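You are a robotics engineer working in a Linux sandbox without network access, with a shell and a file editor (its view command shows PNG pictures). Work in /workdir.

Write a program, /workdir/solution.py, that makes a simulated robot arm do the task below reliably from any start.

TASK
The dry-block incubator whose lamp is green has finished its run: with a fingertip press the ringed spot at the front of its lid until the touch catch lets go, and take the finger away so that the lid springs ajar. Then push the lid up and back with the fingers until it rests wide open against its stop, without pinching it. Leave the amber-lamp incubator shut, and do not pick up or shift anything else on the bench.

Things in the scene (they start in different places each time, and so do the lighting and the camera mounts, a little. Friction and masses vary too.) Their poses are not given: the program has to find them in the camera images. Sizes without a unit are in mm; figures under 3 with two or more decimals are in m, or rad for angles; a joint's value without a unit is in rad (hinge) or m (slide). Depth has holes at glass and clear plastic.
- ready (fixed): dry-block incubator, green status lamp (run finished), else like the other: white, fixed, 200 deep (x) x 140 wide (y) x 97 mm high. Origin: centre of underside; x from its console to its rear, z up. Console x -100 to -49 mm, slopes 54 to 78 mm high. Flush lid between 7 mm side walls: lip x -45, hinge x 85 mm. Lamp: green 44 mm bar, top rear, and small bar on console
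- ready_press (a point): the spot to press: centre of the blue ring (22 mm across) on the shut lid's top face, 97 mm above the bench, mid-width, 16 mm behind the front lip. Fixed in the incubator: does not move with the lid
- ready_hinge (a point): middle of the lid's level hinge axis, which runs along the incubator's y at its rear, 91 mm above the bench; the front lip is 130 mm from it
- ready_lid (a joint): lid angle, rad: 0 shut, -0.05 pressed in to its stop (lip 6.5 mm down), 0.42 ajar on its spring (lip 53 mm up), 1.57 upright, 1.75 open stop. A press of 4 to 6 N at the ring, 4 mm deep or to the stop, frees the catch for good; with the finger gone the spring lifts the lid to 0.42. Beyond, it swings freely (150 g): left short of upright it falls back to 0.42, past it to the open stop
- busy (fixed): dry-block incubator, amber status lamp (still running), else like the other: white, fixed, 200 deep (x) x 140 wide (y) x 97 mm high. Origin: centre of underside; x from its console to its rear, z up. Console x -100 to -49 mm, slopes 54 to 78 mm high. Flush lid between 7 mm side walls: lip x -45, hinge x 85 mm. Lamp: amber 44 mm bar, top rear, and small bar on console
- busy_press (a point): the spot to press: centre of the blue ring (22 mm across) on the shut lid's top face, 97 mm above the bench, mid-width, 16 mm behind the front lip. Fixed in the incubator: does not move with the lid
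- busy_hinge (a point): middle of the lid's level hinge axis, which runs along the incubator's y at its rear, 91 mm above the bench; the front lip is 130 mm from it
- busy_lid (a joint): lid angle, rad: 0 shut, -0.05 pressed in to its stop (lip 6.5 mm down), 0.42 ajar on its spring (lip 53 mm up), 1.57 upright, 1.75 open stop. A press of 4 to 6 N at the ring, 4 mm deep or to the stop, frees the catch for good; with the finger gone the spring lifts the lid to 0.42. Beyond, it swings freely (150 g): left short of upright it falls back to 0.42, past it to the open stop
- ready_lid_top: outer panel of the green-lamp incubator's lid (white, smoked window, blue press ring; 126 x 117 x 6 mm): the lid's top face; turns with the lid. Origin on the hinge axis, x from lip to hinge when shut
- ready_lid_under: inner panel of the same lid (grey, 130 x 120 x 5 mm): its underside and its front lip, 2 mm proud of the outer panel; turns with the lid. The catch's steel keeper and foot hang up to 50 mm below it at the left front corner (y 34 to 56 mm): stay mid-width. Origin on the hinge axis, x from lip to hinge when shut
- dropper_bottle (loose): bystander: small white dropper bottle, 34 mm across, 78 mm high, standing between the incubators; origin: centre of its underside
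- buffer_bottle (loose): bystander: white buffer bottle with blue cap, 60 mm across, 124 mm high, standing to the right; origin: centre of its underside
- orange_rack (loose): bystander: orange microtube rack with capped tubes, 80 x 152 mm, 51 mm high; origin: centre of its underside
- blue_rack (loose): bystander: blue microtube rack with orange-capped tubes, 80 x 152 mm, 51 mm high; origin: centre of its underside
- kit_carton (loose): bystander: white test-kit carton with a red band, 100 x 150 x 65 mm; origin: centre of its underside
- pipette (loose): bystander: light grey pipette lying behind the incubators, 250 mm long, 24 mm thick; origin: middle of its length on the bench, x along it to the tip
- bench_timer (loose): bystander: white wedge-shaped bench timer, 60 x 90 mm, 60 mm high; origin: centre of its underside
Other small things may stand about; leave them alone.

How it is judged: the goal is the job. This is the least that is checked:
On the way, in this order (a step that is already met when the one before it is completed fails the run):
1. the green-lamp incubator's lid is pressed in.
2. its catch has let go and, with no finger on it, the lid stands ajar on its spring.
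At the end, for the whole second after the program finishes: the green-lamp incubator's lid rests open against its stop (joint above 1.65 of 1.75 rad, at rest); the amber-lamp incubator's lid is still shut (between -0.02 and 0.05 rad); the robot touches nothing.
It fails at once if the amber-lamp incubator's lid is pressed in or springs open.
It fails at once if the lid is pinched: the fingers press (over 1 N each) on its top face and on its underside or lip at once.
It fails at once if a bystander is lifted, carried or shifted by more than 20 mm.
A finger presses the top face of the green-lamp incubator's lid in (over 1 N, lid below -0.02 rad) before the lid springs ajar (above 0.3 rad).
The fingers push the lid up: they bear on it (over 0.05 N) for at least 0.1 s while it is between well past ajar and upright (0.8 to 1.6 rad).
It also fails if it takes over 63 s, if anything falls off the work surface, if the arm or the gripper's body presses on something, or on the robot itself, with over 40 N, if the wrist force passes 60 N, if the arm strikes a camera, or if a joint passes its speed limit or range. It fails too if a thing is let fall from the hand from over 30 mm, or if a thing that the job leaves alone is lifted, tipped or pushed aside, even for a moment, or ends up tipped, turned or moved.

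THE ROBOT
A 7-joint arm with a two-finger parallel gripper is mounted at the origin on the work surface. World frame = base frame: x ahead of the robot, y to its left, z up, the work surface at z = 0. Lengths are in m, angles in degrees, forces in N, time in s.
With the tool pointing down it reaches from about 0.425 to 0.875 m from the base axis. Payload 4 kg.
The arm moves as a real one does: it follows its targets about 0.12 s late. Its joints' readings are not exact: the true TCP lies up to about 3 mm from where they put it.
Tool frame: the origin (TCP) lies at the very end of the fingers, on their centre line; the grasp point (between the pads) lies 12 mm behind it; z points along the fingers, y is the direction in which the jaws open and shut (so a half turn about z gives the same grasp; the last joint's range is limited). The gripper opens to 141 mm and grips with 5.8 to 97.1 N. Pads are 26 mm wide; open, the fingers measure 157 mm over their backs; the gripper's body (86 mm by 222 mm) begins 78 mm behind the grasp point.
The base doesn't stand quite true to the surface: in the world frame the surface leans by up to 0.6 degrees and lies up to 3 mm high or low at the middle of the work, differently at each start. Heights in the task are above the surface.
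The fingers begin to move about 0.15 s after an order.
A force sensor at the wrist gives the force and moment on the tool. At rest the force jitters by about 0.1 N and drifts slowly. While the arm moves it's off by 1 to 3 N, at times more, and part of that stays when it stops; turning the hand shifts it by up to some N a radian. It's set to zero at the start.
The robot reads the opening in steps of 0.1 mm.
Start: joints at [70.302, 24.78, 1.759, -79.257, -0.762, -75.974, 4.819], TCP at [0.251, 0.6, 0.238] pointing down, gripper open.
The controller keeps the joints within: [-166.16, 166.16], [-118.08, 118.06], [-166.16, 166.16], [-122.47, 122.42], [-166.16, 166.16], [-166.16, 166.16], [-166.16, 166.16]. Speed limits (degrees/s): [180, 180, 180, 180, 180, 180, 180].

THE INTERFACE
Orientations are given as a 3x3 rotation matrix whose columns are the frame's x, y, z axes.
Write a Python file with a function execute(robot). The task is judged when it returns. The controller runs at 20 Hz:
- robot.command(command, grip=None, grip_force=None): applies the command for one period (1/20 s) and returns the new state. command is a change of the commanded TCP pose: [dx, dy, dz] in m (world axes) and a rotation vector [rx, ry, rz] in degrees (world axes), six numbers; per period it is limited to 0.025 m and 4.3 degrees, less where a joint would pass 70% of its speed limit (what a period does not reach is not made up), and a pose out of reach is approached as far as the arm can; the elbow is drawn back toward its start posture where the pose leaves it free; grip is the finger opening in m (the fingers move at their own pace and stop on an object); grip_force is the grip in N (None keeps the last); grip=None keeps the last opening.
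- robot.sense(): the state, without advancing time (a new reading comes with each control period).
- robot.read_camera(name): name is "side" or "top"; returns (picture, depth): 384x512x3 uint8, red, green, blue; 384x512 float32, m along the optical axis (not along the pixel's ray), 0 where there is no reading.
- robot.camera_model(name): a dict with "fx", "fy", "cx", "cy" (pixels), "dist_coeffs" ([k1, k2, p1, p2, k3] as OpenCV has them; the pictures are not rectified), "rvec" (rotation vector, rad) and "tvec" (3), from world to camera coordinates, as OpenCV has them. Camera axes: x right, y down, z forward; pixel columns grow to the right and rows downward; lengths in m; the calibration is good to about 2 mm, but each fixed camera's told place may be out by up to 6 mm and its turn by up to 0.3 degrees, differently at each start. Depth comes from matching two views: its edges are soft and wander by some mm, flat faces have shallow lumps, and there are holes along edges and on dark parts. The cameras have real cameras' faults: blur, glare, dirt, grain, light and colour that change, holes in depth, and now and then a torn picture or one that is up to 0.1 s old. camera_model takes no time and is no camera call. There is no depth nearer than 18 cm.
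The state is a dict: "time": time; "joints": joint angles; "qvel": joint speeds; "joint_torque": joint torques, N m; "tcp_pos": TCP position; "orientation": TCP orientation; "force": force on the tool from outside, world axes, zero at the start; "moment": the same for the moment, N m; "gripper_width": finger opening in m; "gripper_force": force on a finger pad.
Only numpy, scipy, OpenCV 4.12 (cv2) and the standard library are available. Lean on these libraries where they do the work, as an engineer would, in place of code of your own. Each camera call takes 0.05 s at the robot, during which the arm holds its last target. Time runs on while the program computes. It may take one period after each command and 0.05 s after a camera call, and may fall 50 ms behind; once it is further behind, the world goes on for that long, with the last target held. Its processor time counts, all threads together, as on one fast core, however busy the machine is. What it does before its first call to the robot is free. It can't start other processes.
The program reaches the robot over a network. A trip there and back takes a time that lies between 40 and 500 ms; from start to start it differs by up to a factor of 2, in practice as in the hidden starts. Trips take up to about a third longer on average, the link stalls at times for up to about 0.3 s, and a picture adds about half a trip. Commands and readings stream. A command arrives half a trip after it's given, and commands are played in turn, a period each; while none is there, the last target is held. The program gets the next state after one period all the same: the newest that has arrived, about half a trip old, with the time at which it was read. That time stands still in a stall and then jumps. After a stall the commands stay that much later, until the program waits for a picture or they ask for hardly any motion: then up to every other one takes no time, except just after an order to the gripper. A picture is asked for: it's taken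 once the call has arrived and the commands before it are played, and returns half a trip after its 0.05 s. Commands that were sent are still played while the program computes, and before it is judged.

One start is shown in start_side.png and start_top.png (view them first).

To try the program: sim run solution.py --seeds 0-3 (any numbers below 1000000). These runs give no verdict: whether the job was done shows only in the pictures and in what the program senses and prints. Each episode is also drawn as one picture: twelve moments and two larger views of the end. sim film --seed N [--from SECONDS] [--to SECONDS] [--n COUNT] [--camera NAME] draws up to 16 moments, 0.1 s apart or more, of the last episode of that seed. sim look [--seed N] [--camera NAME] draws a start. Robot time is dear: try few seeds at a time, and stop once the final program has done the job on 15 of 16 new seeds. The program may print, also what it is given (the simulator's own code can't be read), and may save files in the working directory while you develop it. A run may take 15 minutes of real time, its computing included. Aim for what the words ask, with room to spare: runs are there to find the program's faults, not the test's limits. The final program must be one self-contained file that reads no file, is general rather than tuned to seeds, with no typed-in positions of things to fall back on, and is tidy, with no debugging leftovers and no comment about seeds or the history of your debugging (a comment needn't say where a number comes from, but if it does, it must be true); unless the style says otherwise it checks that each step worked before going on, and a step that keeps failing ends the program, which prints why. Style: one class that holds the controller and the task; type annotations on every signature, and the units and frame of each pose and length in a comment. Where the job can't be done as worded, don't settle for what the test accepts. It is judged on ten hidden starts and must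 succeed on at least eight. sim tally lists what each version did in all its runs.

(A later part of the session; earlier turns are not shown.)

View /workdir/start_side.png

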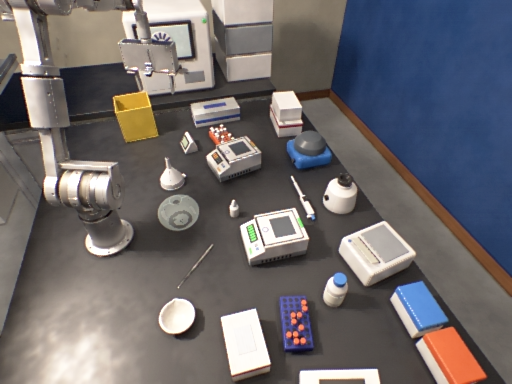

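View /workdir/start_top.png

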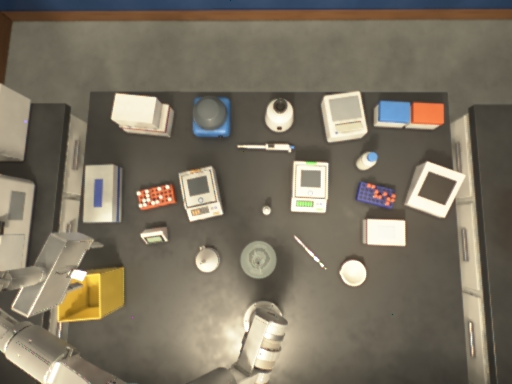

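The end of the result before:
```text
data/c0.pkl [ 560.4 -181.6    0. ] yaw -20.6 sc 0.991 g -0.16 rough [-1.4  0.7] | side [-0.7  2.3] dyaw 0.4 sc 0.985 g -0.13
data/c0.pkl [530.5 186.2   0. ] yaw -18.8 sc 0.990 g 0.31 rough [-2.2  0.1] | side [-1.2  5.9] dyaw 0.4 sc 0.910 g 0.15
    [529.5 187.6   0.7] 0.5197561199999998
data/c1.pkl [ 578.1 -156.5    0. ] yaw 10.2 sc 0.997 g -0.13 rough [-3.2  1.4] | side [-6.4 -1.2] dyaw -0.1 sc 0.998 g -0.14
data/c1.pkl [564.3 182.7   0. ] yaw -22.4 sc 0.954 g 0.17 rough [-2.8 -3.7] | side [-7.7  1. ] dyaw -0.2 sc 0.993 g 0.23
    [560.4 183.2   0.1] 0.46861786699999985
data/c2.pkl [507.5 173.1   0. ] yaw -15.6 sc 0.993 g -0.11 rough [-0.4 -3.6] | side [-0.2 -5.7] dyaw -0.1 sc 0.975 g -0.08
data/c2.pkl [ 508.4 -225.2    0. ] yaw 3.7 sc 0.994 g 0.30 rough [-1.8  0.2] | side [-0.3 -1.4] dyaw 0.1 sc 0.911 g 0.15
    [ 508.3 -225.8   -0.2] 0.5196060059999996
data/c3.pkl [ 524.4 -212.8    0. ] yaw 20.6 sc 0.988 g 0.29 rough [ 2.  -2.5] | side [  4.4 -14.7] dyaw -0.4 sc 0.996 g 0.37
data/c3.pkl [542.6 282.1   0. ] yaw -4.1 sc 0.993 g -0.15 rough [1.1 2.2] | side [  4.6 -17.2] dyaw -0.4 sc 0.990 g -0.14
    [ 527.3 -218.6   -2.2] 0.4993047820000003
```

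```bash
cd /workdir; cp solution.py percep.py; cat > motion.txt <<'E'

    # ------------------------------------------------------------------ moving

    def step(self, position: np.ndarray, attitude: Rotation, grip: float | None = None) -> None:
        """Command a TCP pose (m, world) for one period."""
        turn = (attitude * self.attitude.inv()).as_rotvec(degrees=True)
        self.state = self.robot.command([*(position - self.position), *turn], grip=grip)
        self.position, self.attitude = position, attitude

    def hold(self, seconds: float) -> None:
        for _ in range(round(seconds / PERIOD)):
            self.step(self.position, self.attitude)

    def move(self, position, attitude, speed=0.2):
        start, first = self.position, self.attitude
        turn = (attitude * first.inv()).as_rotvec()
        seconds = max(np.linalg.norm(position - start) / speed, np.linalg.norm(turn) / 0.7, 0.3)
        a, b = (np.array([np.hypot(p[0], p[1]), np.arctan2(p[1], p[0]), p[2]]) for p in (start, position))
        for share in (1 - np.cos(np.linspace(0, np.pi, int(seconds / PERIOD) + 2)[1:])) / 2:
            r, az, z = a + share * (b - a)
            self.step(np.array([r * np.cos(az), r * np.sin(az), z]), Rotation.from_rotvec(share * turn) * first)

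    def hand(self, tilt):
        return self.heading * Rotation.from_euler("y", -tilt) * Rotation.from_euler("x", np.pi)

    def world(self, p):
        return self.origin + self.heading.apply(p)

def execute(robot):
    import pickle
    log=[];pics={}
    o=LidOpener(robot)
    st=o.step
    def step(p,a,grip=None):
        st(p,a,grip);log.append((p,a.as_matrix(),o.state))
    o.step=step
    def snap(n): pics[n]=[tuple(o.look(c,1)) for c in ('top','side')]
    o.locate();print(o.origin)
    o.step(o.position,o.attitude,0.0)
    o.move(np.array([*o.position[:2],TRAVEL_Z]),o.attitude)
    ring=o.world(RING)
    o.move(np.array([*ring[:2],TRAVEL_Z]),o.hand(0),0.25)
    o.move(ring+UP*.015,o.hand(0));o.hold(1.2);snap('hover');o.hold(.3)
    f0=o.state['force']
    for i in range(200):
        o.step(o.position-UP*.0002,o.attitude)
        if (o.state['force']-f0)[2]>10: break
    o.hold(1)
    o.move(ring+UP*.1,o.hand(0),.05);o.hold(1);snap('ajar')
    for t in (15,25,35,45):
        o.move(o.world(np.array([-.07,0,.2])),o.hand(np.radians(t)));o.hold(1);snap(t)
    pickle.dump((log,pics,o.origin,o.heading),open('data/x.pkl','wb'))
E
cat percep.py motion.txt > x.py; sim run x.py --seeds 3; ls pics
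```

```text
seed 3: ran (26.86 s, 0.07 s of it while the program computed)
  peaks (forces smoothed over 0.04 s; joint_speed as a share of its limit): {'wrist_N': 19.69, 'joint_speed': 0.63}
  printed:
    [ 5.08356075e-01 -2.25765110e-01 -2.20825673e-04]
seed 3 drawn, picture: /workdir/pics/film_5_3.png
1 run
film_5_3.png
look_1.png
```

View /workdir/pics/film_5_3.png

```bash
cd /workdir; cat > a.py <<'E'
import pickle,numpy as np,cv2
from scipy.spatial.transform import Rotation as R
from scipy.optimize import least_squares
np.set_printoptions(precision=1,suppress=True,linewidth=200)
log,pics,org,hd=pickle.load(open('data/x.pkl','rb'))
for i,(p,a,s) in enumerate(log):
    if i%8==0 or (p[2]<.103 and i%2==0):
        print(i,'%.2f'%s['time'],p*1e3,(s['tcp_pos']-p)*1e3,'%.1f'%np.degrees(R.from_matrix(s['orientation']@a.T).magnitude()),s['force'],s['joints'],'%.1f'%(s['gripper_width']*1e3))
def fk(q,x):
    T=np.eye(3);p=np.zeros(3)
    for k,(ax,sg) in enumerate(zip('zyzyzyz',(1,1,1,-1,1,-1,1))):
        T=T@R.from_euler(ax,sg*q[k],degrees=True).as_matrix()
        if k%2==0:p=p+T@np.array([0,0,x[k//2]])
    return p
r=least_squares(lambda x:np.concatenate([fk(s['joints'],x)-s['tcp_pos'] for _,_,s in log[::10]]),[.3,.4,.4,.3]);print(r.x*1e3,abs(r.fun).max())
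cv2.imwrite('v0.png',np.vstack([np.hstack([cv2.resize(v[1][(60 if j==0 else 60):300,130:450,::-1],None,fx=2,fy=2) for j,v in enumerate(pics[k])]) for k in ('hover','ajar',35)]).astype(np.uint8))
E
python3 a.py
```

View /workdir/v0.png

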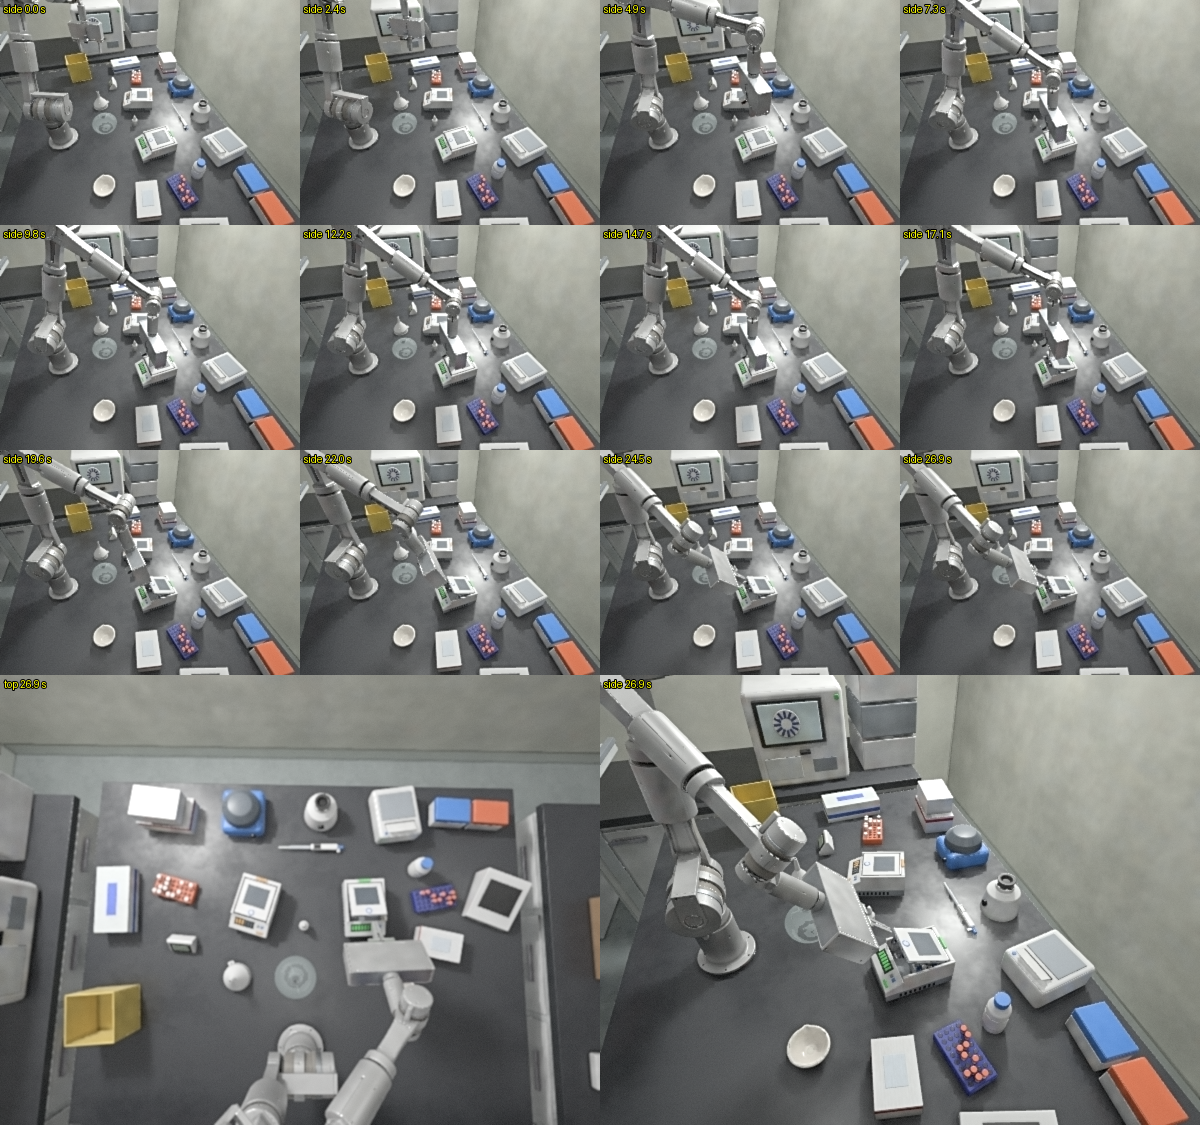

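```text
0 0.98 [249.7 598.7 236. ] [-0.  0.  0.] 0.0 [-0.1 -0.2 -0.3] [ 70.1  24.8   2.  -79.5  -0.6 -75.8   4.9] 140.6
8 1.39 [251.6 597.6 280. ] [-0.5  1.1 -9.8] 0.2 [-0.7 -0.1  2.3] [ 70.   23.9   2.1 -76.3  -0.7 -79.8   4.9] 113.6
16 1.79 [295.4 570.7 280. ] [-28.9  20.1   2.6] 2.5 [ 0.2 -0.5  0.1] [ 68.8  23.6   1.7 -75.3  -0.7 -81.2   4.1] 56.7
24 2.19 [382.3 500.7 280. ] [-41.7  39.3   3. ] 3.7 [-0.7  0.8 -1.5] [ 62.7  22.9  -0.9 -76.4   0.3 -80.7   1.1] 2.5
32 2.59 [479.  380.8 280. ] [-41.5  62.5   3.1] 4.9 [ 1.3 -0.3 -2.7] [ 53.2  21.8  -4.8 -78.2   1.7 -80.   -3.9] 0.4
40 2.99 [547.8 221.7 280. ] [-24.5  78.1   3.2] 5.6 [-0.3 -0.1 -1. ] [ 41.2  20.5  -9.4 -80.5   3.2 -79.2 -10. ] 0.4
48 3.39 [567.4  54.1 280. ] [ 0.2 73.5  3.4] 5.2 [-0.5 -2.4 -0.7] [ 27.8  19.  -14.  -83.    4.4 -78.4 -16.3] 0.4
56 3.79 [544.5 -87.2 280. ] [16.2 57.8  3.5] 4.4 [ 1.1  0.7 -0.3] [ 15.5  17.6 -17.7 -85.4   5.2 -77.6 -21.7] 0.4
64 4.19 [ 506.5 -181.4  280. ] [18.4 34.5  3.6] 3.0 [ 1.  -0.6 -1.1] [  5.3  16.2 -20.1 -87.4   5.4 -77.1 -25.8] 0.4
72 4.59 [ 481.6 -224.3  280. ] [ 9.2 12.4  3.1] 1.1 [ 0.6 -1.1  0.2] [ -1.6  15.1 -20.7 -88.8   5.4 -76.7 -27.9] 0.4
80 4.99 [ 479.4 -227.6  246.6] [ 2.   0.9 31.9] 0.4 [-0.2 -1.2  0.4] [ -4.6  14.5 -19.  -89.9   4.7 -76.  -28.1] 0.4
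88 5.39 [ 479.4 -227.6  133.7] [ 3.6  3.7 56. ] 0.8 [ 0.4 -0.7  0.4] [ -6.1  17.5 -16.8 -98.2   5.3 -64.6 -28.7] 0.4
96 5.79 [ 479.4 -227.6  111.8] [2.7 3.4 5.8] 0.7 [ 0.1 -1.  -1.1] [  -8.1   21.3  -14.7 -103.4    6.2  -55.7  -29.5] 0.4
104 6.19 [ 479.4 -227.6  111.8] [1.5 1.  1.7] 0.3 [ 0.2 -0.9  0. ] [  -9.5   21.4  -13.3 -103.8    5.6  -55.3  -28.9] 0.4
112 6.59 [ 479.4 -227.6  111.8] [1.3 0.8 1.7] 0.3 [ 0.2 -0.7  0.2] [ -10.4   21.1  -12.  -104.     5.   -55.3  -28.4] 0.4
120 7.30 [ 479.4 -227.6  111.8] [1.5 0.9 2.5] 0.3 [-0.  -0.9 -0.2] [ -11.3   20.7  -10.9 -104.2    4.5  -55.2  -27.9] 0.4
128 7.70 [ 479.4 -227.6  110.6] [1.5 0.8 3.5] 0.3 [-0.1 -1.  -0.1] [ -11.9   20.6  -10.2 -104.4    4.1  -55.2  -27.6] 0.4
136 8.10 [ 479.4 -227.6  109. ] [1.5 0.8 3.5] 0.3 [ 0.1 -1.  -0.2] [ -12.5   20.5   -9.4 -104.6    3.8  -55.   -27.3] 0.4
144 8.50 [ 479.4 -227.6  107.4] [1.5 0.8 3.5] 0.3 [-0.  -1.1 -0.3] [ -13.1   20.4   -8.6 -104.8    3.5  -54.7  -27. ] 0.4
152 8.90 [ 479.4 -227.6  105.8] [1.5 0.9 3.5] 0.3 [ 0.  -0.9 -0.5] [ -13.6   20.4   -8.  -105.     3.2  -54.5  -26.8] 0.4
160 9.30 [ 479.4 -227.6  104.2] [1.5 0.8 3.5] 0.3 [-0.2 -0.9 -0. ] [ -14.    20.4   -7.5 -105.2    3.   -54.3  -26.6] 0.4
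166 9.60 [ 479.4 -227.6  103. ] [1.5 0.9 3.6] 0.3 [-0.1 -1.  -0.1] [ -14.3   20.4   -7.1 -105.4    2.8  -54.1  -26.5] 0.4
168 9.69 [ 479.4 -227.6  102.6] [1.5 0.8 3.7] 0.3 [-0.  -1.  -0.1] [ -14.4   20.4   -7.  -105.4    2.8  -54.1  -26.4] 0.4
170 9.80 [ 479.4 -227.6  102.2] [1.6 0.8 3.7] 0.3 [-0.  -0.9 -0.1] [ -14.5   20.4   -6.9 -105.5    2.8  -54.   -26.4] 0.4
172 9.90 [ 479.4 -227.6  101.8] [1.6 0.8 3.7] 0.3 [ 0. -1. -0.] [ -14.6   20.4   -6.8 -105.5    2.7  -54.   -26.3] 0.4
174 10.00 [ 479.4 -227.6  101.4] [1.6 0.8 3.8] 0.4 [-0.  -1.  -0.2] [ -14.6   20.4   -6.7 -105.6    2.7  -53.9  -26.3] 0.4
176 10.10 [ 479.4 -227.6  101. ] [1.6 0.8 3.9] 0.4 [ 0.2 -0.7 -0.2] [ -14.7   20.4   -6.6 -105.6    2.6  -53.8  -26.3] 0.4
178 10.20 [ 479.4 -227.6  100.6] [1.6 0.8 4. ] 0.4 [-0.  -1.  -0.1] [ -14.8   20.4   -6.5 -105.6    2.6  -53.8  -26.2] 0.4
180 10.30 [ 479.4 -227.6  100.2] [1.6 0.8 4. ] 0.4 [-0.1 -1.2 -0.1] [ -14.9   20.4   -6.4 -105.7    2.6  -53.7  -26.2] 0.4
182 10.40 [ 479.4 -227.6   99.8] [1.7 0.8 4.1] 0.4 [-0.1 -0.9 -0.4] [ -14.9   20.4   -6.3 -105.7    2.5  -53.7  -26.2] 0.4
184 10.50 [ 479.4 -227.6   99.4] [1.7 0.8 4.3] 0.4 [-0.3 -1.   0. ] [ -15.    20.4   -6.2 -105.8    2.5  -53.6  -26.2] 0.4
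186 10.59 [ 479.4 -227.6   99. ] [1.7 0.8 4.4] 0.4 [-0.2 -0.9 -0.3] [ -15.1   20.4   -6.2 -105.8    2.5  -53.6  -26.1] 0.4
188 10.70 [ 479.4 -227.6   98.6] [1.8 0.8 4.5] 0.4 [ 0.  -1.  -0.3] [ -15.1   20.4   -6.1 -105.8    2.4  -53.5  -26.1] 0.4
190 10.80 [ 479.4 -227.6   98.2] [1.8 0.8 4.6] 0.4 [-0.1 -0.8 -0.1] [ -15.2   20.4   -6.  -105.9    2.4  -53.5  -26.1] 0.4
192 10.90 [ 479.4 -227.6   97.8] [1.7 0.8 4.3] 0.4 [-0.1 -1.1 -0.3] [ -15.2   20.5   -5.9 -105.9    2.4  -53.4  -26. ] 0.4
194 11.00 [ 479.4 -227.6   97.4] [1.6 0.8 4. ] 0.4 [ 0.3 -1.  -0.3] [ -15.3   20.5   -5.9 -105.9    2.4  -53.4  -26. ] 0.4
196 11.10 [ 479.4 -227.6   97. ] [1.6 0.8 3.8] 0.3 [ 0.2 -0.9 -0.3] [ -15.3   20.5   -5.8 -106.     2.3  -53.3  -26. ] 0.4
198 11.20 [ 479.4 -227.6   96.6] [1.5 0.8 3.6] 0.3 [ 0.2 -0.7 -0.2] [ -15.4   20.6   -5.8 -106.     2.3  -53.3  -26. ] 0.4
200 11.30 [ 479.4 -227.6   96.2] [1.5 0.8 3.6] 0.3 [-0.  -1.1 -0.6] [ -15.4   20.6   -5.7 -106.     2.3  -53.2  -26. ] 0.4
202 11.40 [ 479.4 -227.6   95.8] [1.5 0.8 3.5] 0.3 [ 0.  -0.9 -0.5] [ -15.5   20.6   -5.6 -106.1    2.3  -53.2  -25.9] 0.4
204 11.50 [ 479.4 -227.6   95.4] [1.5 0.8 3.5] 0.3 [-0.1 -0.8 -0.6] [ -15.5   20.6   -5.6 -106.1    2.2  -53.1  -25.9] 0.4
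206 11.60 [ 479.4 -227.6   95. ] [1.5 0.8 3.5] 0.3 [-0.1 -1.  -0.5] [ -15.6   20.7   -5.5 -106.1    2.2  -53.1  -25.9] 0.4
208 11.70 [ 479.4 -227.6   94.6] [1.5 0.8 3.5] 0.3 [-0.1 -1.  -0.3] [ -15.6   20.7   -5.5 -106.2    2.2  -53.   -25.9] 0.4
210 11.80 [ 479.4 -227.6   94.2] [1.5 0.8 3.5] 0.3 [-0.2 -0.9 -0.5] [ -15.6   20.7   -5.4 -106.2    2.2  -53.   -25.9] 0.4
212 11.90 [ 479.4 -227.6   93.8] [1.5 0.8 3.5] 0.3 [ 0.1 -1.  -0.4] [ -15.7   20.7   -5.4 -106.2    2.2  -52.9  -25.9] 0.4
214 12.00 [ 479.4 -227.6   93.4] [1.5 0.9 3.5] 0.3 [ 0.2 -0.8 -0.5] [ -15.7   20.7   -5.3 -106.3    2.2  -52.8  -25.8] 0.4
216 12.10 [ 479.4 -227.6   93. ] [1.5 0.8 3.5] 0.3 [-0.1 -1.  -0.2] [ -15.8   20.7   -5.3 -106.3    2.1  -52.8  -25.8] 0.4
218 12.20 [ 479.4 -227.6   92.6] [1.5 0.8 3.5] 0.3 [-0.1 -1.  -0.3] [ -15.8   20.8   -5.2 -106.3    2.1  -52.7  -25.8] 0.4
220 12.30 [ 479.4 -227.6   92.2] [1.5 0.8 3.5] 0.3 [-0.1 -0.9 -0.2] [ -15.8   20.8   -5.2 -106.4    2.1  -52.7  -25.8] 0.4
222 12.40 [ 479.4 -227.6   91.8] [1.5 0.9 3.5] 0.3 [ 0.1 -1.  -0.1] [ -15.9   20.8   -5.2 -106.4    2.1  -52.6  -25.8] 0.4
224 12.50 [ 479.4 -227.6   91.4] [1.5 0.9 3.5] 0.3 [ 0.1 -1.  -0.2] [ -15.9   20.8   -5.1 -106.4    2.1  -52.6  -25.8] 0.4
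226 12.60 [ 479.4 -227.6   91. ] [1.5 0.8 3.5] 0.3 [ 0.1 -0.8 -0.3] [ -15.9   20.9   -5.1 -106.4    2.1  -52.5  -25.8] 0.4
228 12.70 [ 479.4 -227.6   90.6] [1.5 0.8 3.5] 0.3 [-0.1 -0.8 -0.4] [ -15.9   20.9   -5.1 -106.5    2.1  -52.5  -25.7] 0.4
230 12.80 [ 479.4 -227.6   90.2] [1.5 0.9 3.6] 0.3 [-0.2 -0.8  1.1] [ -16.    20.9   -5.  -106.5    2.   -52.4  -25.7] 0.4
232 12.90 [ 479.4 -227.6   89.8] [1.5 0.8 3.9] 0.3 [-0.2 -0.5  2.7] [ -16.    20.9   -5.  -106.5    2.   -52.4  -25.7] 0.4
234 12.99 [ 479.4 -227.6   89.4] [1.5 0.8 4.1] 0.3 [-0.1 -0.5  3.2] [ -16.    20.9   -5.  -106.5    2.   -52.4  -25.7] 0.4
236 13.10 [ 479.4 -227.6   89. ] [1.5 0.8 3.9] 0.3 [-0.3 -0.6  3.2] [ -16.    20.9   -4.9 -106.6    2.   -52.3  -25.7] 0.4
238 13.20 [ 479.4 -227.6   88.6] [1.4 0.8 3.8] 0.3 [-0.2 -0.5  4.4] [ -16.1   21.    -4.9 -106.6    2.   -52.3  -25.7] 0.4
240 13.30 [ 479.4 -227.6   88.2] [1.4 0.8 3.9] 0.3 [-0.4 -0.8  4.4] [ -16.1   21.    -4.9 -106.6    2.   -52.2  -25.7] 0.4
242 13.40 [ 479.4 -227.6   87.8] [1.4 0.8 3.7] 0.3 [-0.2 -0.7  4.5] [ -16.1   21.    -4.8 -106.6    2.   -52.2  -25.7] 0.4
244 13.50 [ 479.4 -227.6   87.4] [1.4 0.8 3.7] 0.3 [ 0.  -0.4  4.4] [ -16.1   21.    -4.8 -106.7    2.   -52.1  -25.7] 0.4
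246 13.60 [ 479.4 -227.6   87. ] [1.4 0.8 3.6] 0.3 [-0.1 -0.7  4. ] [ -16.2   21.1   -4.8 -106.7    2.   -52.1  -25.7] 0.4
248 13.70 [ 479.4 -227.6   86.6] [1.4 0.8 3.6] 0.3 [-0.1 -0.6  4.5] [ -16.2   21.1   -4.8 -106.7    2.   -52.   -25.7] 0.4
250 13.80 [ 479.4 -227.6   86.2] [1.3 0.8 3.5] 0.3 [-0.4 -0.8  4.7] [ -16.2   21.1   -4.7 -106.8    2.   -51.9  -25.6] 0.4
252 13.90 [ 479.4 -227.6   85.8] [1.4 0.8 3.5] 0.3 [-0.3 -0.8  4.4] [ -16.2   21.2   -4.7 -106.8    1.9  -51.9  -25.6] 0.4
254 14.00 [ 479.4 -227.6   85.4] [1.4 0.9 3.5] 0.3 [-0.4 -0.6  4.7] [ -16.2   21.2   -4.7 -106.8    1.9  -51.8  -25.6] 0.4
256 14.10 [ 479.4 -227.6   85. ] [1.4 0.8 3.5] 0.3 [-0.5 -0.6  4.5] [ -16.3   21.2   -4.7 -106.8    1.9  -51.8  -25.6] 0.4
258 14.20 [ 479.4 -227.6   84.6] [1.4 0.8 3.8] 0.3 [-0.9 -0.2  6.9] [ -16.3   21.2   -4.6 -106.9    1.9  -51.8  -25.6] 0.4
260 14.30 [ 479.4 -227.6   84.2] [1.4 0.8 4.1] 0.3 [-1.3  0.2  9.4] [ -16.3   21.2   -4.6 -106.9    1.9  -51.8  -25.6] 0.4
262 14.40 [ 479.4 -227.6   84. ] [1.4 0.8 4.3] 0.3 [-1.9  0.4 11.5] [ -16.3   21.2   -4.6 -106.9    1.9  -51.8  -25.6] 0.4
264 14.50 [ 479.4 -227.6   84. ] [1.4 0.8 4.2] 0.3 [-2.4  1.  13.8] [ -16.3   21.2   -4.6 -106.9    1.9  -51.8  -25.6] 0.4
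266 14.60 [ 479.4 -227.6   84. ] [1.4 0.8 4.2] 0.3 [-3.   1.2 15.2] [ -16.3   21.2   -4.6 -106.9    1.9  -51.7  -25.6] 0.4
268 14.70 [ 479.4 -227.6   84. ] [1.4 0.8 4.2] 0.3 [-3.2  1.4 15.8] [ -16.3   21.2   -4.6 -106.9    1.9  -51.7  -25.6] 0.4
270 14.80 [ 479.4 -227.6   84. ] [1.4 0.8 4.1] 0.3 [-3.2  1.4 16.2] [ -16.4   21.2   -4.5 -106.9    1.9  -51.7  -25.6] 0.4
272 14.90 [ 479.4 -227.6   84. ] [1.4 0.8 4.1] 0.3 [-3.5  1.5 16.4] [ -16.4   21.2   -4.5 -106.9    1.9  -51.8  -25.6] 0.4
274 15.00 [ 479.4 -227.6   84. ] [1.4 0.8 4.1] 0.3 [-3.6  1.6 16.8] [ -16.4   21.2   -4.5 -106.9    1.9  -51.8  -25.6] 0.4
276 15.10 [ 479.4 -227.6   84. ] [1.4 0.8 4.1] 0.3 [-3.7  1.6 17.2] [ -16.4   21.2   -4.5 -106.9    1.8  -51.8  -25.6] 0.4
278 15.20 [ 479.4 -227.6   84. ] [1.4 0.8 4.1] 0.3 [-3.7  1.7 17.5] [ -16.4   21.2   -4.5 -106.9    1.8  -51.8  -25.6] 0.4
280 15.30 [ 479.4 -227.6   84. ] [1.4 0.8 4.1] 0.3 [-3.9  1.8 17.8] [ -16.4   21.2   -4.5 -106.9    1.8  -51.8  -25.6] 0.4
282 15.40 [ 479.4 -227.6   84.1] [1.4 0.8 4. ] 0.3 [-4.   1.9 18.1] [ -16.4   21.2   -4.5 -106.9    1.8  -51.8  -25.6] 0.4
284 15.50 [ 479.4 -227.6   85.2] [1.4 0.8 2.9] 0.3 [-4.   2.  18.4] [ -16.4   21.2   -4.5 -106.9    1.8  -51.8  -25.6] 0.4
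286 15.60 [ 479.4 -227.6   87.2] [1.4 0.8 0.8] 0.3 [-4.2  2.2 18.5] [ -16.4   21.2   -4.4 -106.9    1.8  -51.8  -25.6] 0.4
288 15.70 [ 479.4 -227.6   90.3] [ 1.4  0.8 -2.2] 0.3 [-3.8  2.  18.5] [ -16.4   21.2   -4.4 -106.9    1.8  -51.8  -25.5] 0.4
290 15.80 [ 479.4 -227.6   94.3] [ 1.3  0.8 -6.1] 0.3 [ 0.  -0.1 12.6] [ -16.4   21.2   -4.4 -106.9    1.8  -51.8  -25.5] 0.4
292 15.90 [ 479.4 -227.6   99.2] [  1.3   0.9 -10.5] 0.3 [ 1.1 -1.4  2.4] [ -16.5   21.1   -4.4 -106.9    1.8  -51.8  -25.5] 0.4
296 16.10 [ 479.4 -227.6  111.1] [  1.6   1.  -12.8] 0.3 [ 2.1 -1.4  1. ] [ -16.5   20.5   -4.4 -106.3    1.7  -53.1  -25.1] 0.4
304 16.50 [ 479.4 -227.6  140.4] [  0.8   1.1 -14.2] 0.2 [ 0.6 -1.   0.7] [ -16.5   18.5   -4.4 -104.7    1.5  -56.6  -25.2] 0.4
312 16.90 [ 479.4 -227.6  169.7] [  0.8   1.1 -13. ] 0.3 [-0.3 -0.1 -0.6] [ -16.5   16.7   -4.3 -102.7    1.2  -60.5  -25. ] 0.4
320 17.30 [ 479.4 -227.6  190.5] [ 1.4  0.9 -7.2] 0.3 [ 0.3 -1.2 -0.8] [ -16.6   15.3   -4.2 -100.8    1.   -63.8  -24.9] 0.4
328 17.70 [ 479.4 -227.6  196.8] [1.5 0.9 0.8] 0.3 [ 0.6 -0.7  0.1] [-16.7  14.5  -4.  -99.6   0.9 -65.6 -24.8] 0.4
336 18.10 [ 479.4 -227.6  196.8] [1.5 0.9 2.4] 0.3 [ 0.1 -0.8 -0.3] [-16.7  14.4  -3.9 -99.5   0.9 -65.8 -24.7] 0.4
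344 18.50 [ 479.4 -227.6  196.8] [1.6 0.8 2.5] 0.3 [ 0.4 -1.  -0.3] [-16.8  14.4  -3.8 -99.5   0.9 -65.8 -24.7] 0.4
352 19.23 [ 451.1 -229.8  198.9] [28.5  3.4  1.7] 8.3 [ 2.5 -1.2 -0.5] [ -17.2   13.1   -3.9 -101.     1.6  -64.   -25.8] 0.4
360 19.63 [ 438.5 -230.3  199.8] [-0.3 -2.7  4.4] 0.6 [-0.6 -1.8  0.1] [ -21.     3.4   -7.2 -112.5   10.   -51.8  -36.8] 0.4
368 20.03 [ 438.5 -230.3  199.8] [1.7 1.  2.5] 0.3 [-0.1 -0.7  0.2] [ -20.8    3.4   -7.  -112.9   10.4  -51.2  -37.2] 0.4
376 20.74 [ 438.5 -230.3  199.8] [1.8 1.1 2.6] 0.6 [-0.4 -1.   0. ] [ -20.8    3.3   -7.1 -112.9   10.4  -51.1  -37.3] 0.4
384 21.14 [ 438.5 -230.3  199.8] [-0.3  0.7  2.1] 1.2 [-0.4  0.1 -0. ] [ -22.6    0.2   -9.6 -117.7   19.8  -44.   -48.5] 0.4
392 21.54 [ 438.5 -230.3  199.8] [3.4 4.1 2.6] 0.5 [0.2 1.2 0.1] [ -22.7   -0.1   -9.6 -118.2   21.4  -43.   -49.8] 0.4
400 21.94 [ 438.5 -230.3  199.8] [2.  1.6 2.5] 0.3 [-0.  -0.7  0.3] [ -23.    -0.1   -9.6 -118.2   21.4  -43.   -49.8] 0.4
408 22.65 [ 438.5 -230.3  199.8] [1.4 1.6 1.9] 4.2 [1.1 0.1 1.5] [ -23.    -0.9  -13.2 -120.6   30.5  -39.8  -60.7] 0.4
416 23.05 [ 438.5 -230.3  199.8] [-0.4 -2.1  2.9] 0.5 [ 0.1 -0.9  0.2] [ -20.7   -1.   -18.6 -122.    38.3  -38.   -69.4] 0.4
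424 23.45 [ 438.5 -230.3  199.8] [3.  3.5 3. ] 0.6 [-0.1 -0.6 -0.1] [ -20.3   -1.   -18.4 -122.    38.5  -38.   -69.4] 0.4
432 24.17 [ 438.5 -230.3  199.8] [3.5 3.2 2.7] 7.0 [ 0.5 -1.5  0.7] [ -16.    -0.2  -24.3 -122.1   43.4  -37.7  -74.7] 0.4
440 24.57 [ 438.5 -230.3  199.8] [ 1.  -0.   0.6] 1.9 [-0.7 -0.5  0.6] [   0.8    4.7  -47.1 -122.4   61.3  -39.9  -93. ] 0.4
448 24.97 [ 438.5 -230.3  199.8] [1.1 2.  1. ] 1.8 [-0.2 -0.6  0.1] [   1.3    4.7  -47.5 -122.4   61.5  -40.1  -93.2] 0.4
[232.7 394.9 474.9 222.2] 0.05318323976413042
```

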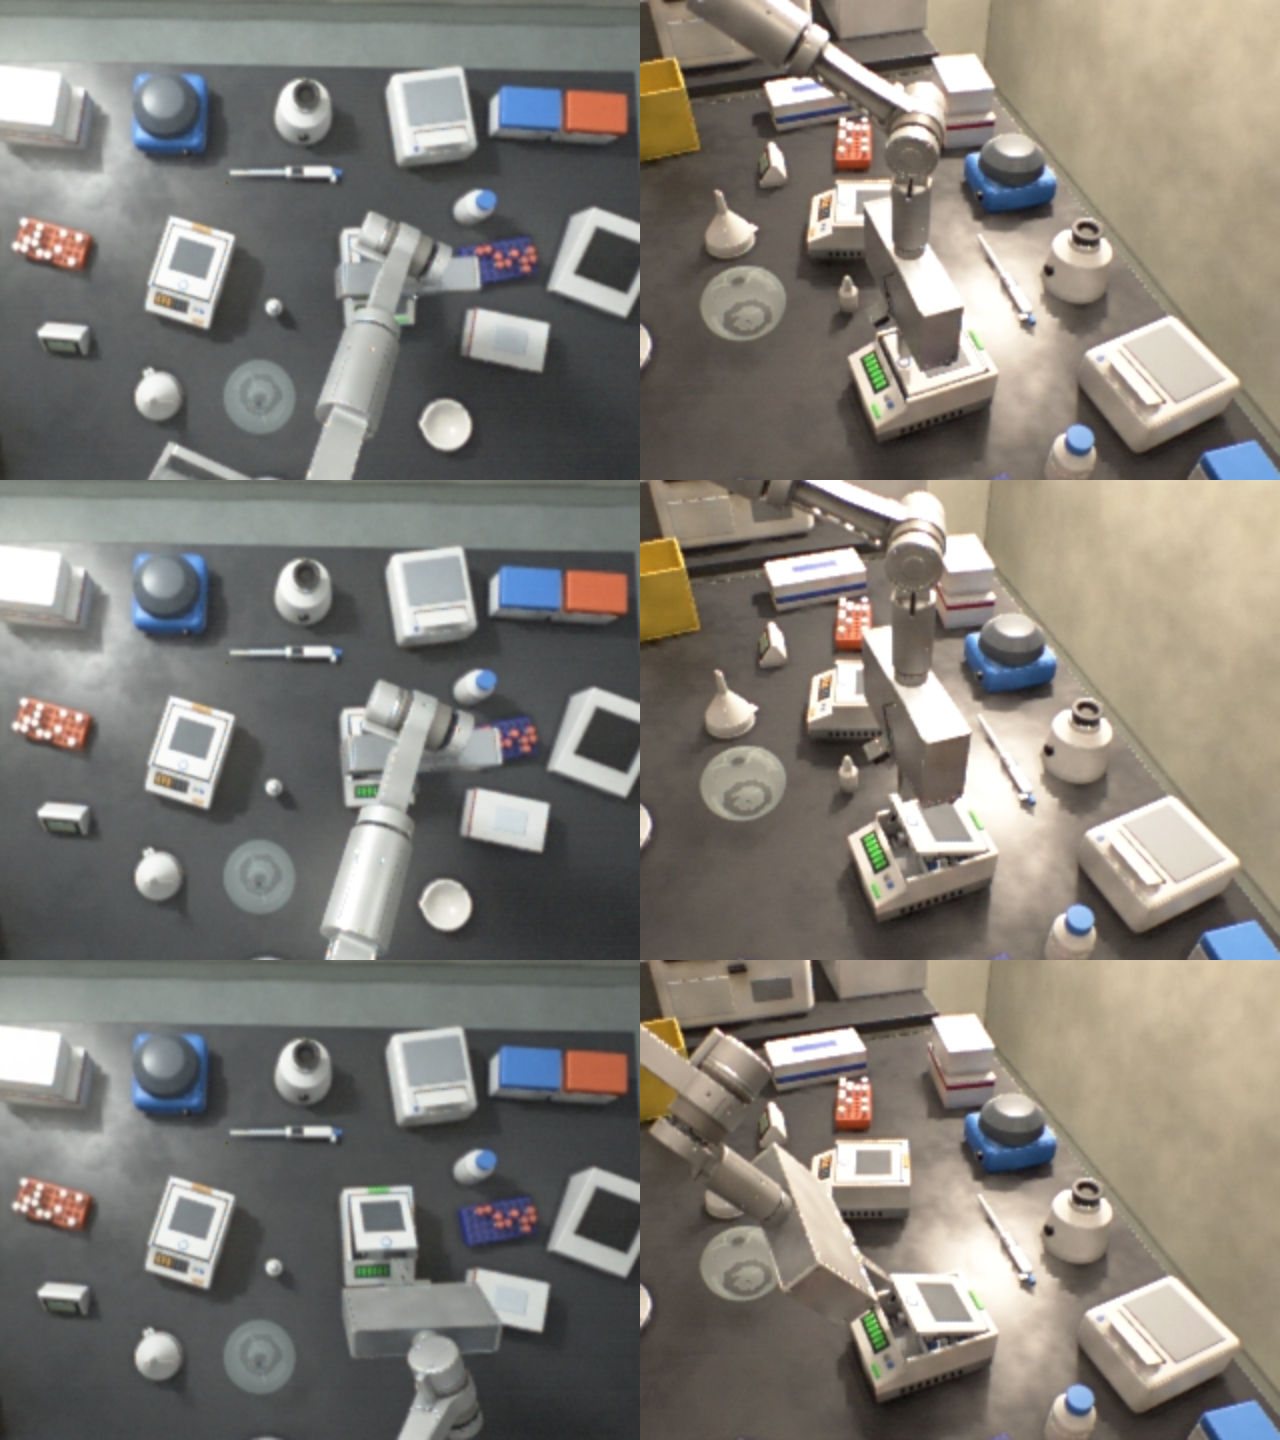

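```bash
cd /workdir; cat > a.py <<'E'
import pickle,numpy as np,cv2,sys,types
from scipy.spatial.transform import Rotation as R
from scipy.optimize import least_squares
import percep as S
np.set_printoptions(precision=1,suppress=True,linewidth=200)
log,pics,org,hd=pickle.load(open('data/x.pkl','rb'))
def fk(q,x,sg):
    T=np.eye(3);p=np.zeros(3)
    for k,ax in enumerate('zyzyzyz'):
        T=T@R.from_euler(ax,sg[k]*q[k],degrees=True).as_matrix()
        p=p+T@x[3*k:3*k+3]
    return p,T
import itertools
s=log[-1][2];s0=log[100][2]
best=min(((np.linalg.norm(fk(s['joints'],np.zeros(21),g)[1].T@s['orientation']-fk(s0['joints'],np.zeros(21),g)[1].T@s0['orientation']),g) for g in itertools.product((1,),(1,),(1,-1),(1,-1),(1,-1),(1,-1),(1,-1))));print(best);sg=best[1]
r=least_squares(lambda x:np.concatenate([fk(s['joints'],x,sg)[0]-s['tcp_pos'] for _,_,s in log[::8]]+[x*1e-4]),np.zeros(21));print(r.x.reshape(7,3)*1e3,abs(r.fun).max())
print(fk(s['joints'],r.x,sg)[1].T@s['orientation'])
pickle.dump((r.x,sg,fk(s['joints'],r.x,sg)[1].T@s['orientation']),open('data/fk.pkl','wb'))
o=S.LidOpener.__new__(S.LidOpener)
img=np.zeros((900,1800,3),np.uint8)
for k,i in (('hover',113),('ajar',345),(15,372),(25,400),(35,427)):
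    s=log[i][2]
    for j,v in enumerate(pics[k]):
        v=S.View(*v);P=(o.cloud(v).reshape(-1,3)-s['tcp_pos'])@s['orientation'];W=o.cloud(v).reshape(-1,3)
        m=(abs(P[:,0])<.15)&(abs(P[:,1])<.15)&(P[:,2]<.01)&(P[:,2]>-.28)&(W[:,2]>.16)
        for p in P[m]:
            c=(0,255,0) if j else (255,255,255)
            cv2.circle(img,(int(450+p[0]*3000),int(850+p[2]*3000)),1,c);cv2.circle(img,(int(1350+p[1]*3000),int(850+p[2]*3000)),1,c)
for x in range(0,1800,150):cv2.line(img,(x,0),(x,900),(90,60,60))
for y in range(850,0,-150):cv2.line(img,(0,y),(1800,y),(90,60,60))
cv2.imwrite('v0.png',img)
cv2.imwrite('v1.png',np.vstack([np.hstack([cv2.resize(pics[k][1][1][150:290,190:340,::-1],None,fx=5,fy=5,interpolation=cv2.INTER_CUBIC) for k in ks]) for ks in (('hover','ajar'),(15,25))]).clip(0,255).astype(np.uint8))
E
python3 a.py
```

View /workdir/v0.png

View /workdir/v1.png

```text
(np.float64(7.692288455908181e-16), (1, 1, 1, -1, 1, -1, 1))
[[  0.   36.3 242.8]
 [ -0.   36.3 256.6]
 [  0.  -33.9 256.6]
 [ -0.  -33.9 222. ]
 [  0.  -26.3 222. ]
 [ -0.  -26.3 180.9]
 [ -0.    0.  180.9]] 2.565848904373697e-05
[[-1. -0. -0.]
 [ 0. -1. -0.]
 [-0.  0.  1.]]
```

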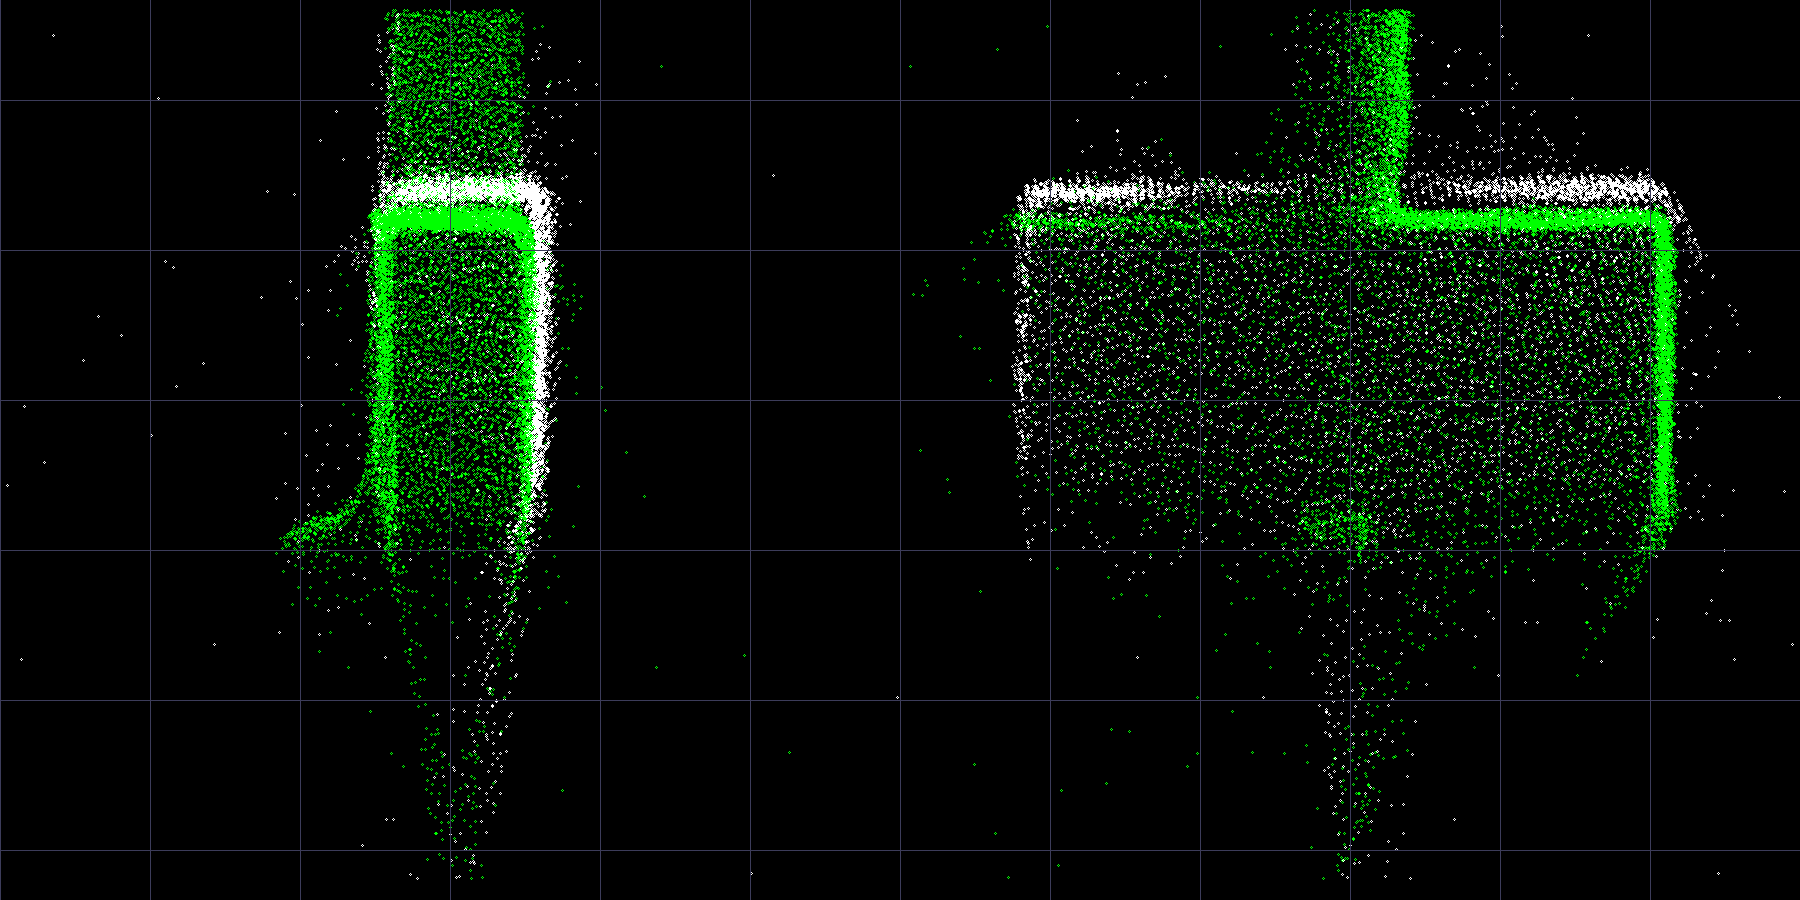

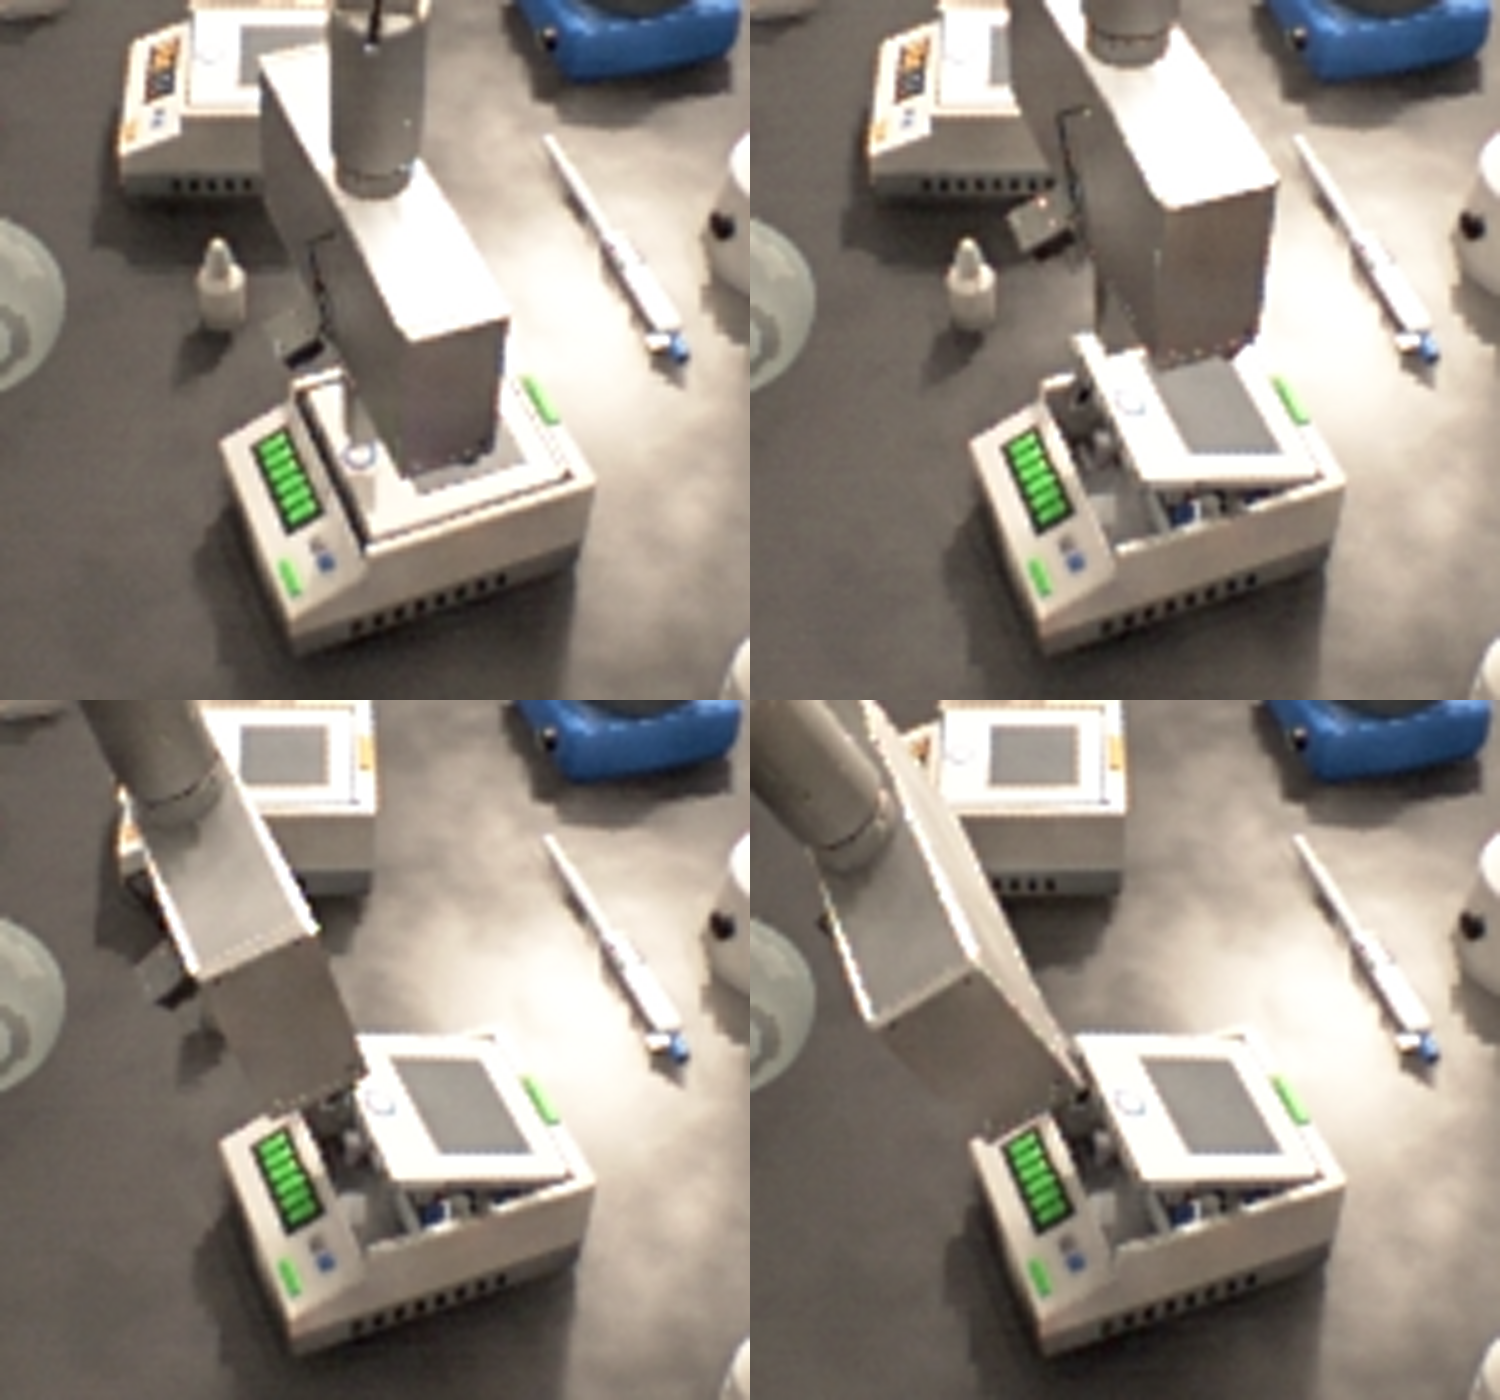

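```bash
cd /workdir; cat > k.py <<'E'
import pickle,numpy as np
from scipy.spatial.transform import Rotation as R
from scipy.optimize import least_squares
x,sg,E=pickle.load(open('data/fk.pkl','rb'))
def fk(q):
    T=np.eye(3);p=np.zeros(3)
    for k,ax in enumerate('zyzyzyz'):
        T=T@R.from_euler(ax,sg[k]*q[k],degrees=True).as_matrix();p=p+T@x[3*k:3*k+3]
    return p,T@E
for o in ((.49,.14),(.49,-.14),(.51,.17),(.51,-.17),(.55,.2)):
  for yaw in (-25,0,25):
    out=[]
    for t in (0,8,12,16,20):
        H=R.from_euler('z',yaw,degrees=True);A=(H*R.from_euler('y',-t,degrees=True)*R.from_euler('x',np.pi)).as_matrix();P=np.array([*o,0])+H.apply([-.055,0,.09])
        def f(q):
            p,T=fk(q);return np.r_[(p-P)*1e3,R.from_matrix(T@A.T).as_rotvec()*300,q[2]*.1]
        q=least_squares(f,[np.degrees(np.arctan2(o[1],o[0])),15,0,-110,0,-50,0]).x;out.append(round(q[3]))
    print(o,yaw,out)
E
python3 k.py
```

```text
(0.49, 0.14) -25 [-116, -122, -125, -127, -130]
(0.49, 0.14) 0 [-117, -124, -128, -132, -136]
(0.49, 0.14) 25 [-118, -124, -127, -130, -133]
(0.49, -0.14) -25 [-118, -125, -128, -132, -136]
(0.49, -0.14) 0 [-117, -123, -126, -129, -132]
(0.49, -0.14) 25 [-116, -119, -121, -123, -124]
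(0.51, 0.17) -25 [-112, -118, -120, -123, -126]
(0.51, 0.17) 0 [-114, -121, -124, -128, -132]
(0.51, 0.17) 25 [-114, -121, -124, -127, -131]
(0.51, -0.17) -25 [-114, -121, -125, -129, -133]
(0.51, -0.17) 0 [-114, -120, -122, -125, -128]
(0.51, -0.17) 25 [-112, -115, -117, -118, -120]
(0.55, 0.2) -25 [-105, -111, -114, -117, -120]
(0.55, 0.2) 0 [-107, -114, -118, -122, -126]
(0.55, 0.2) 25 [-108, -115, -118, -122, -125]
```

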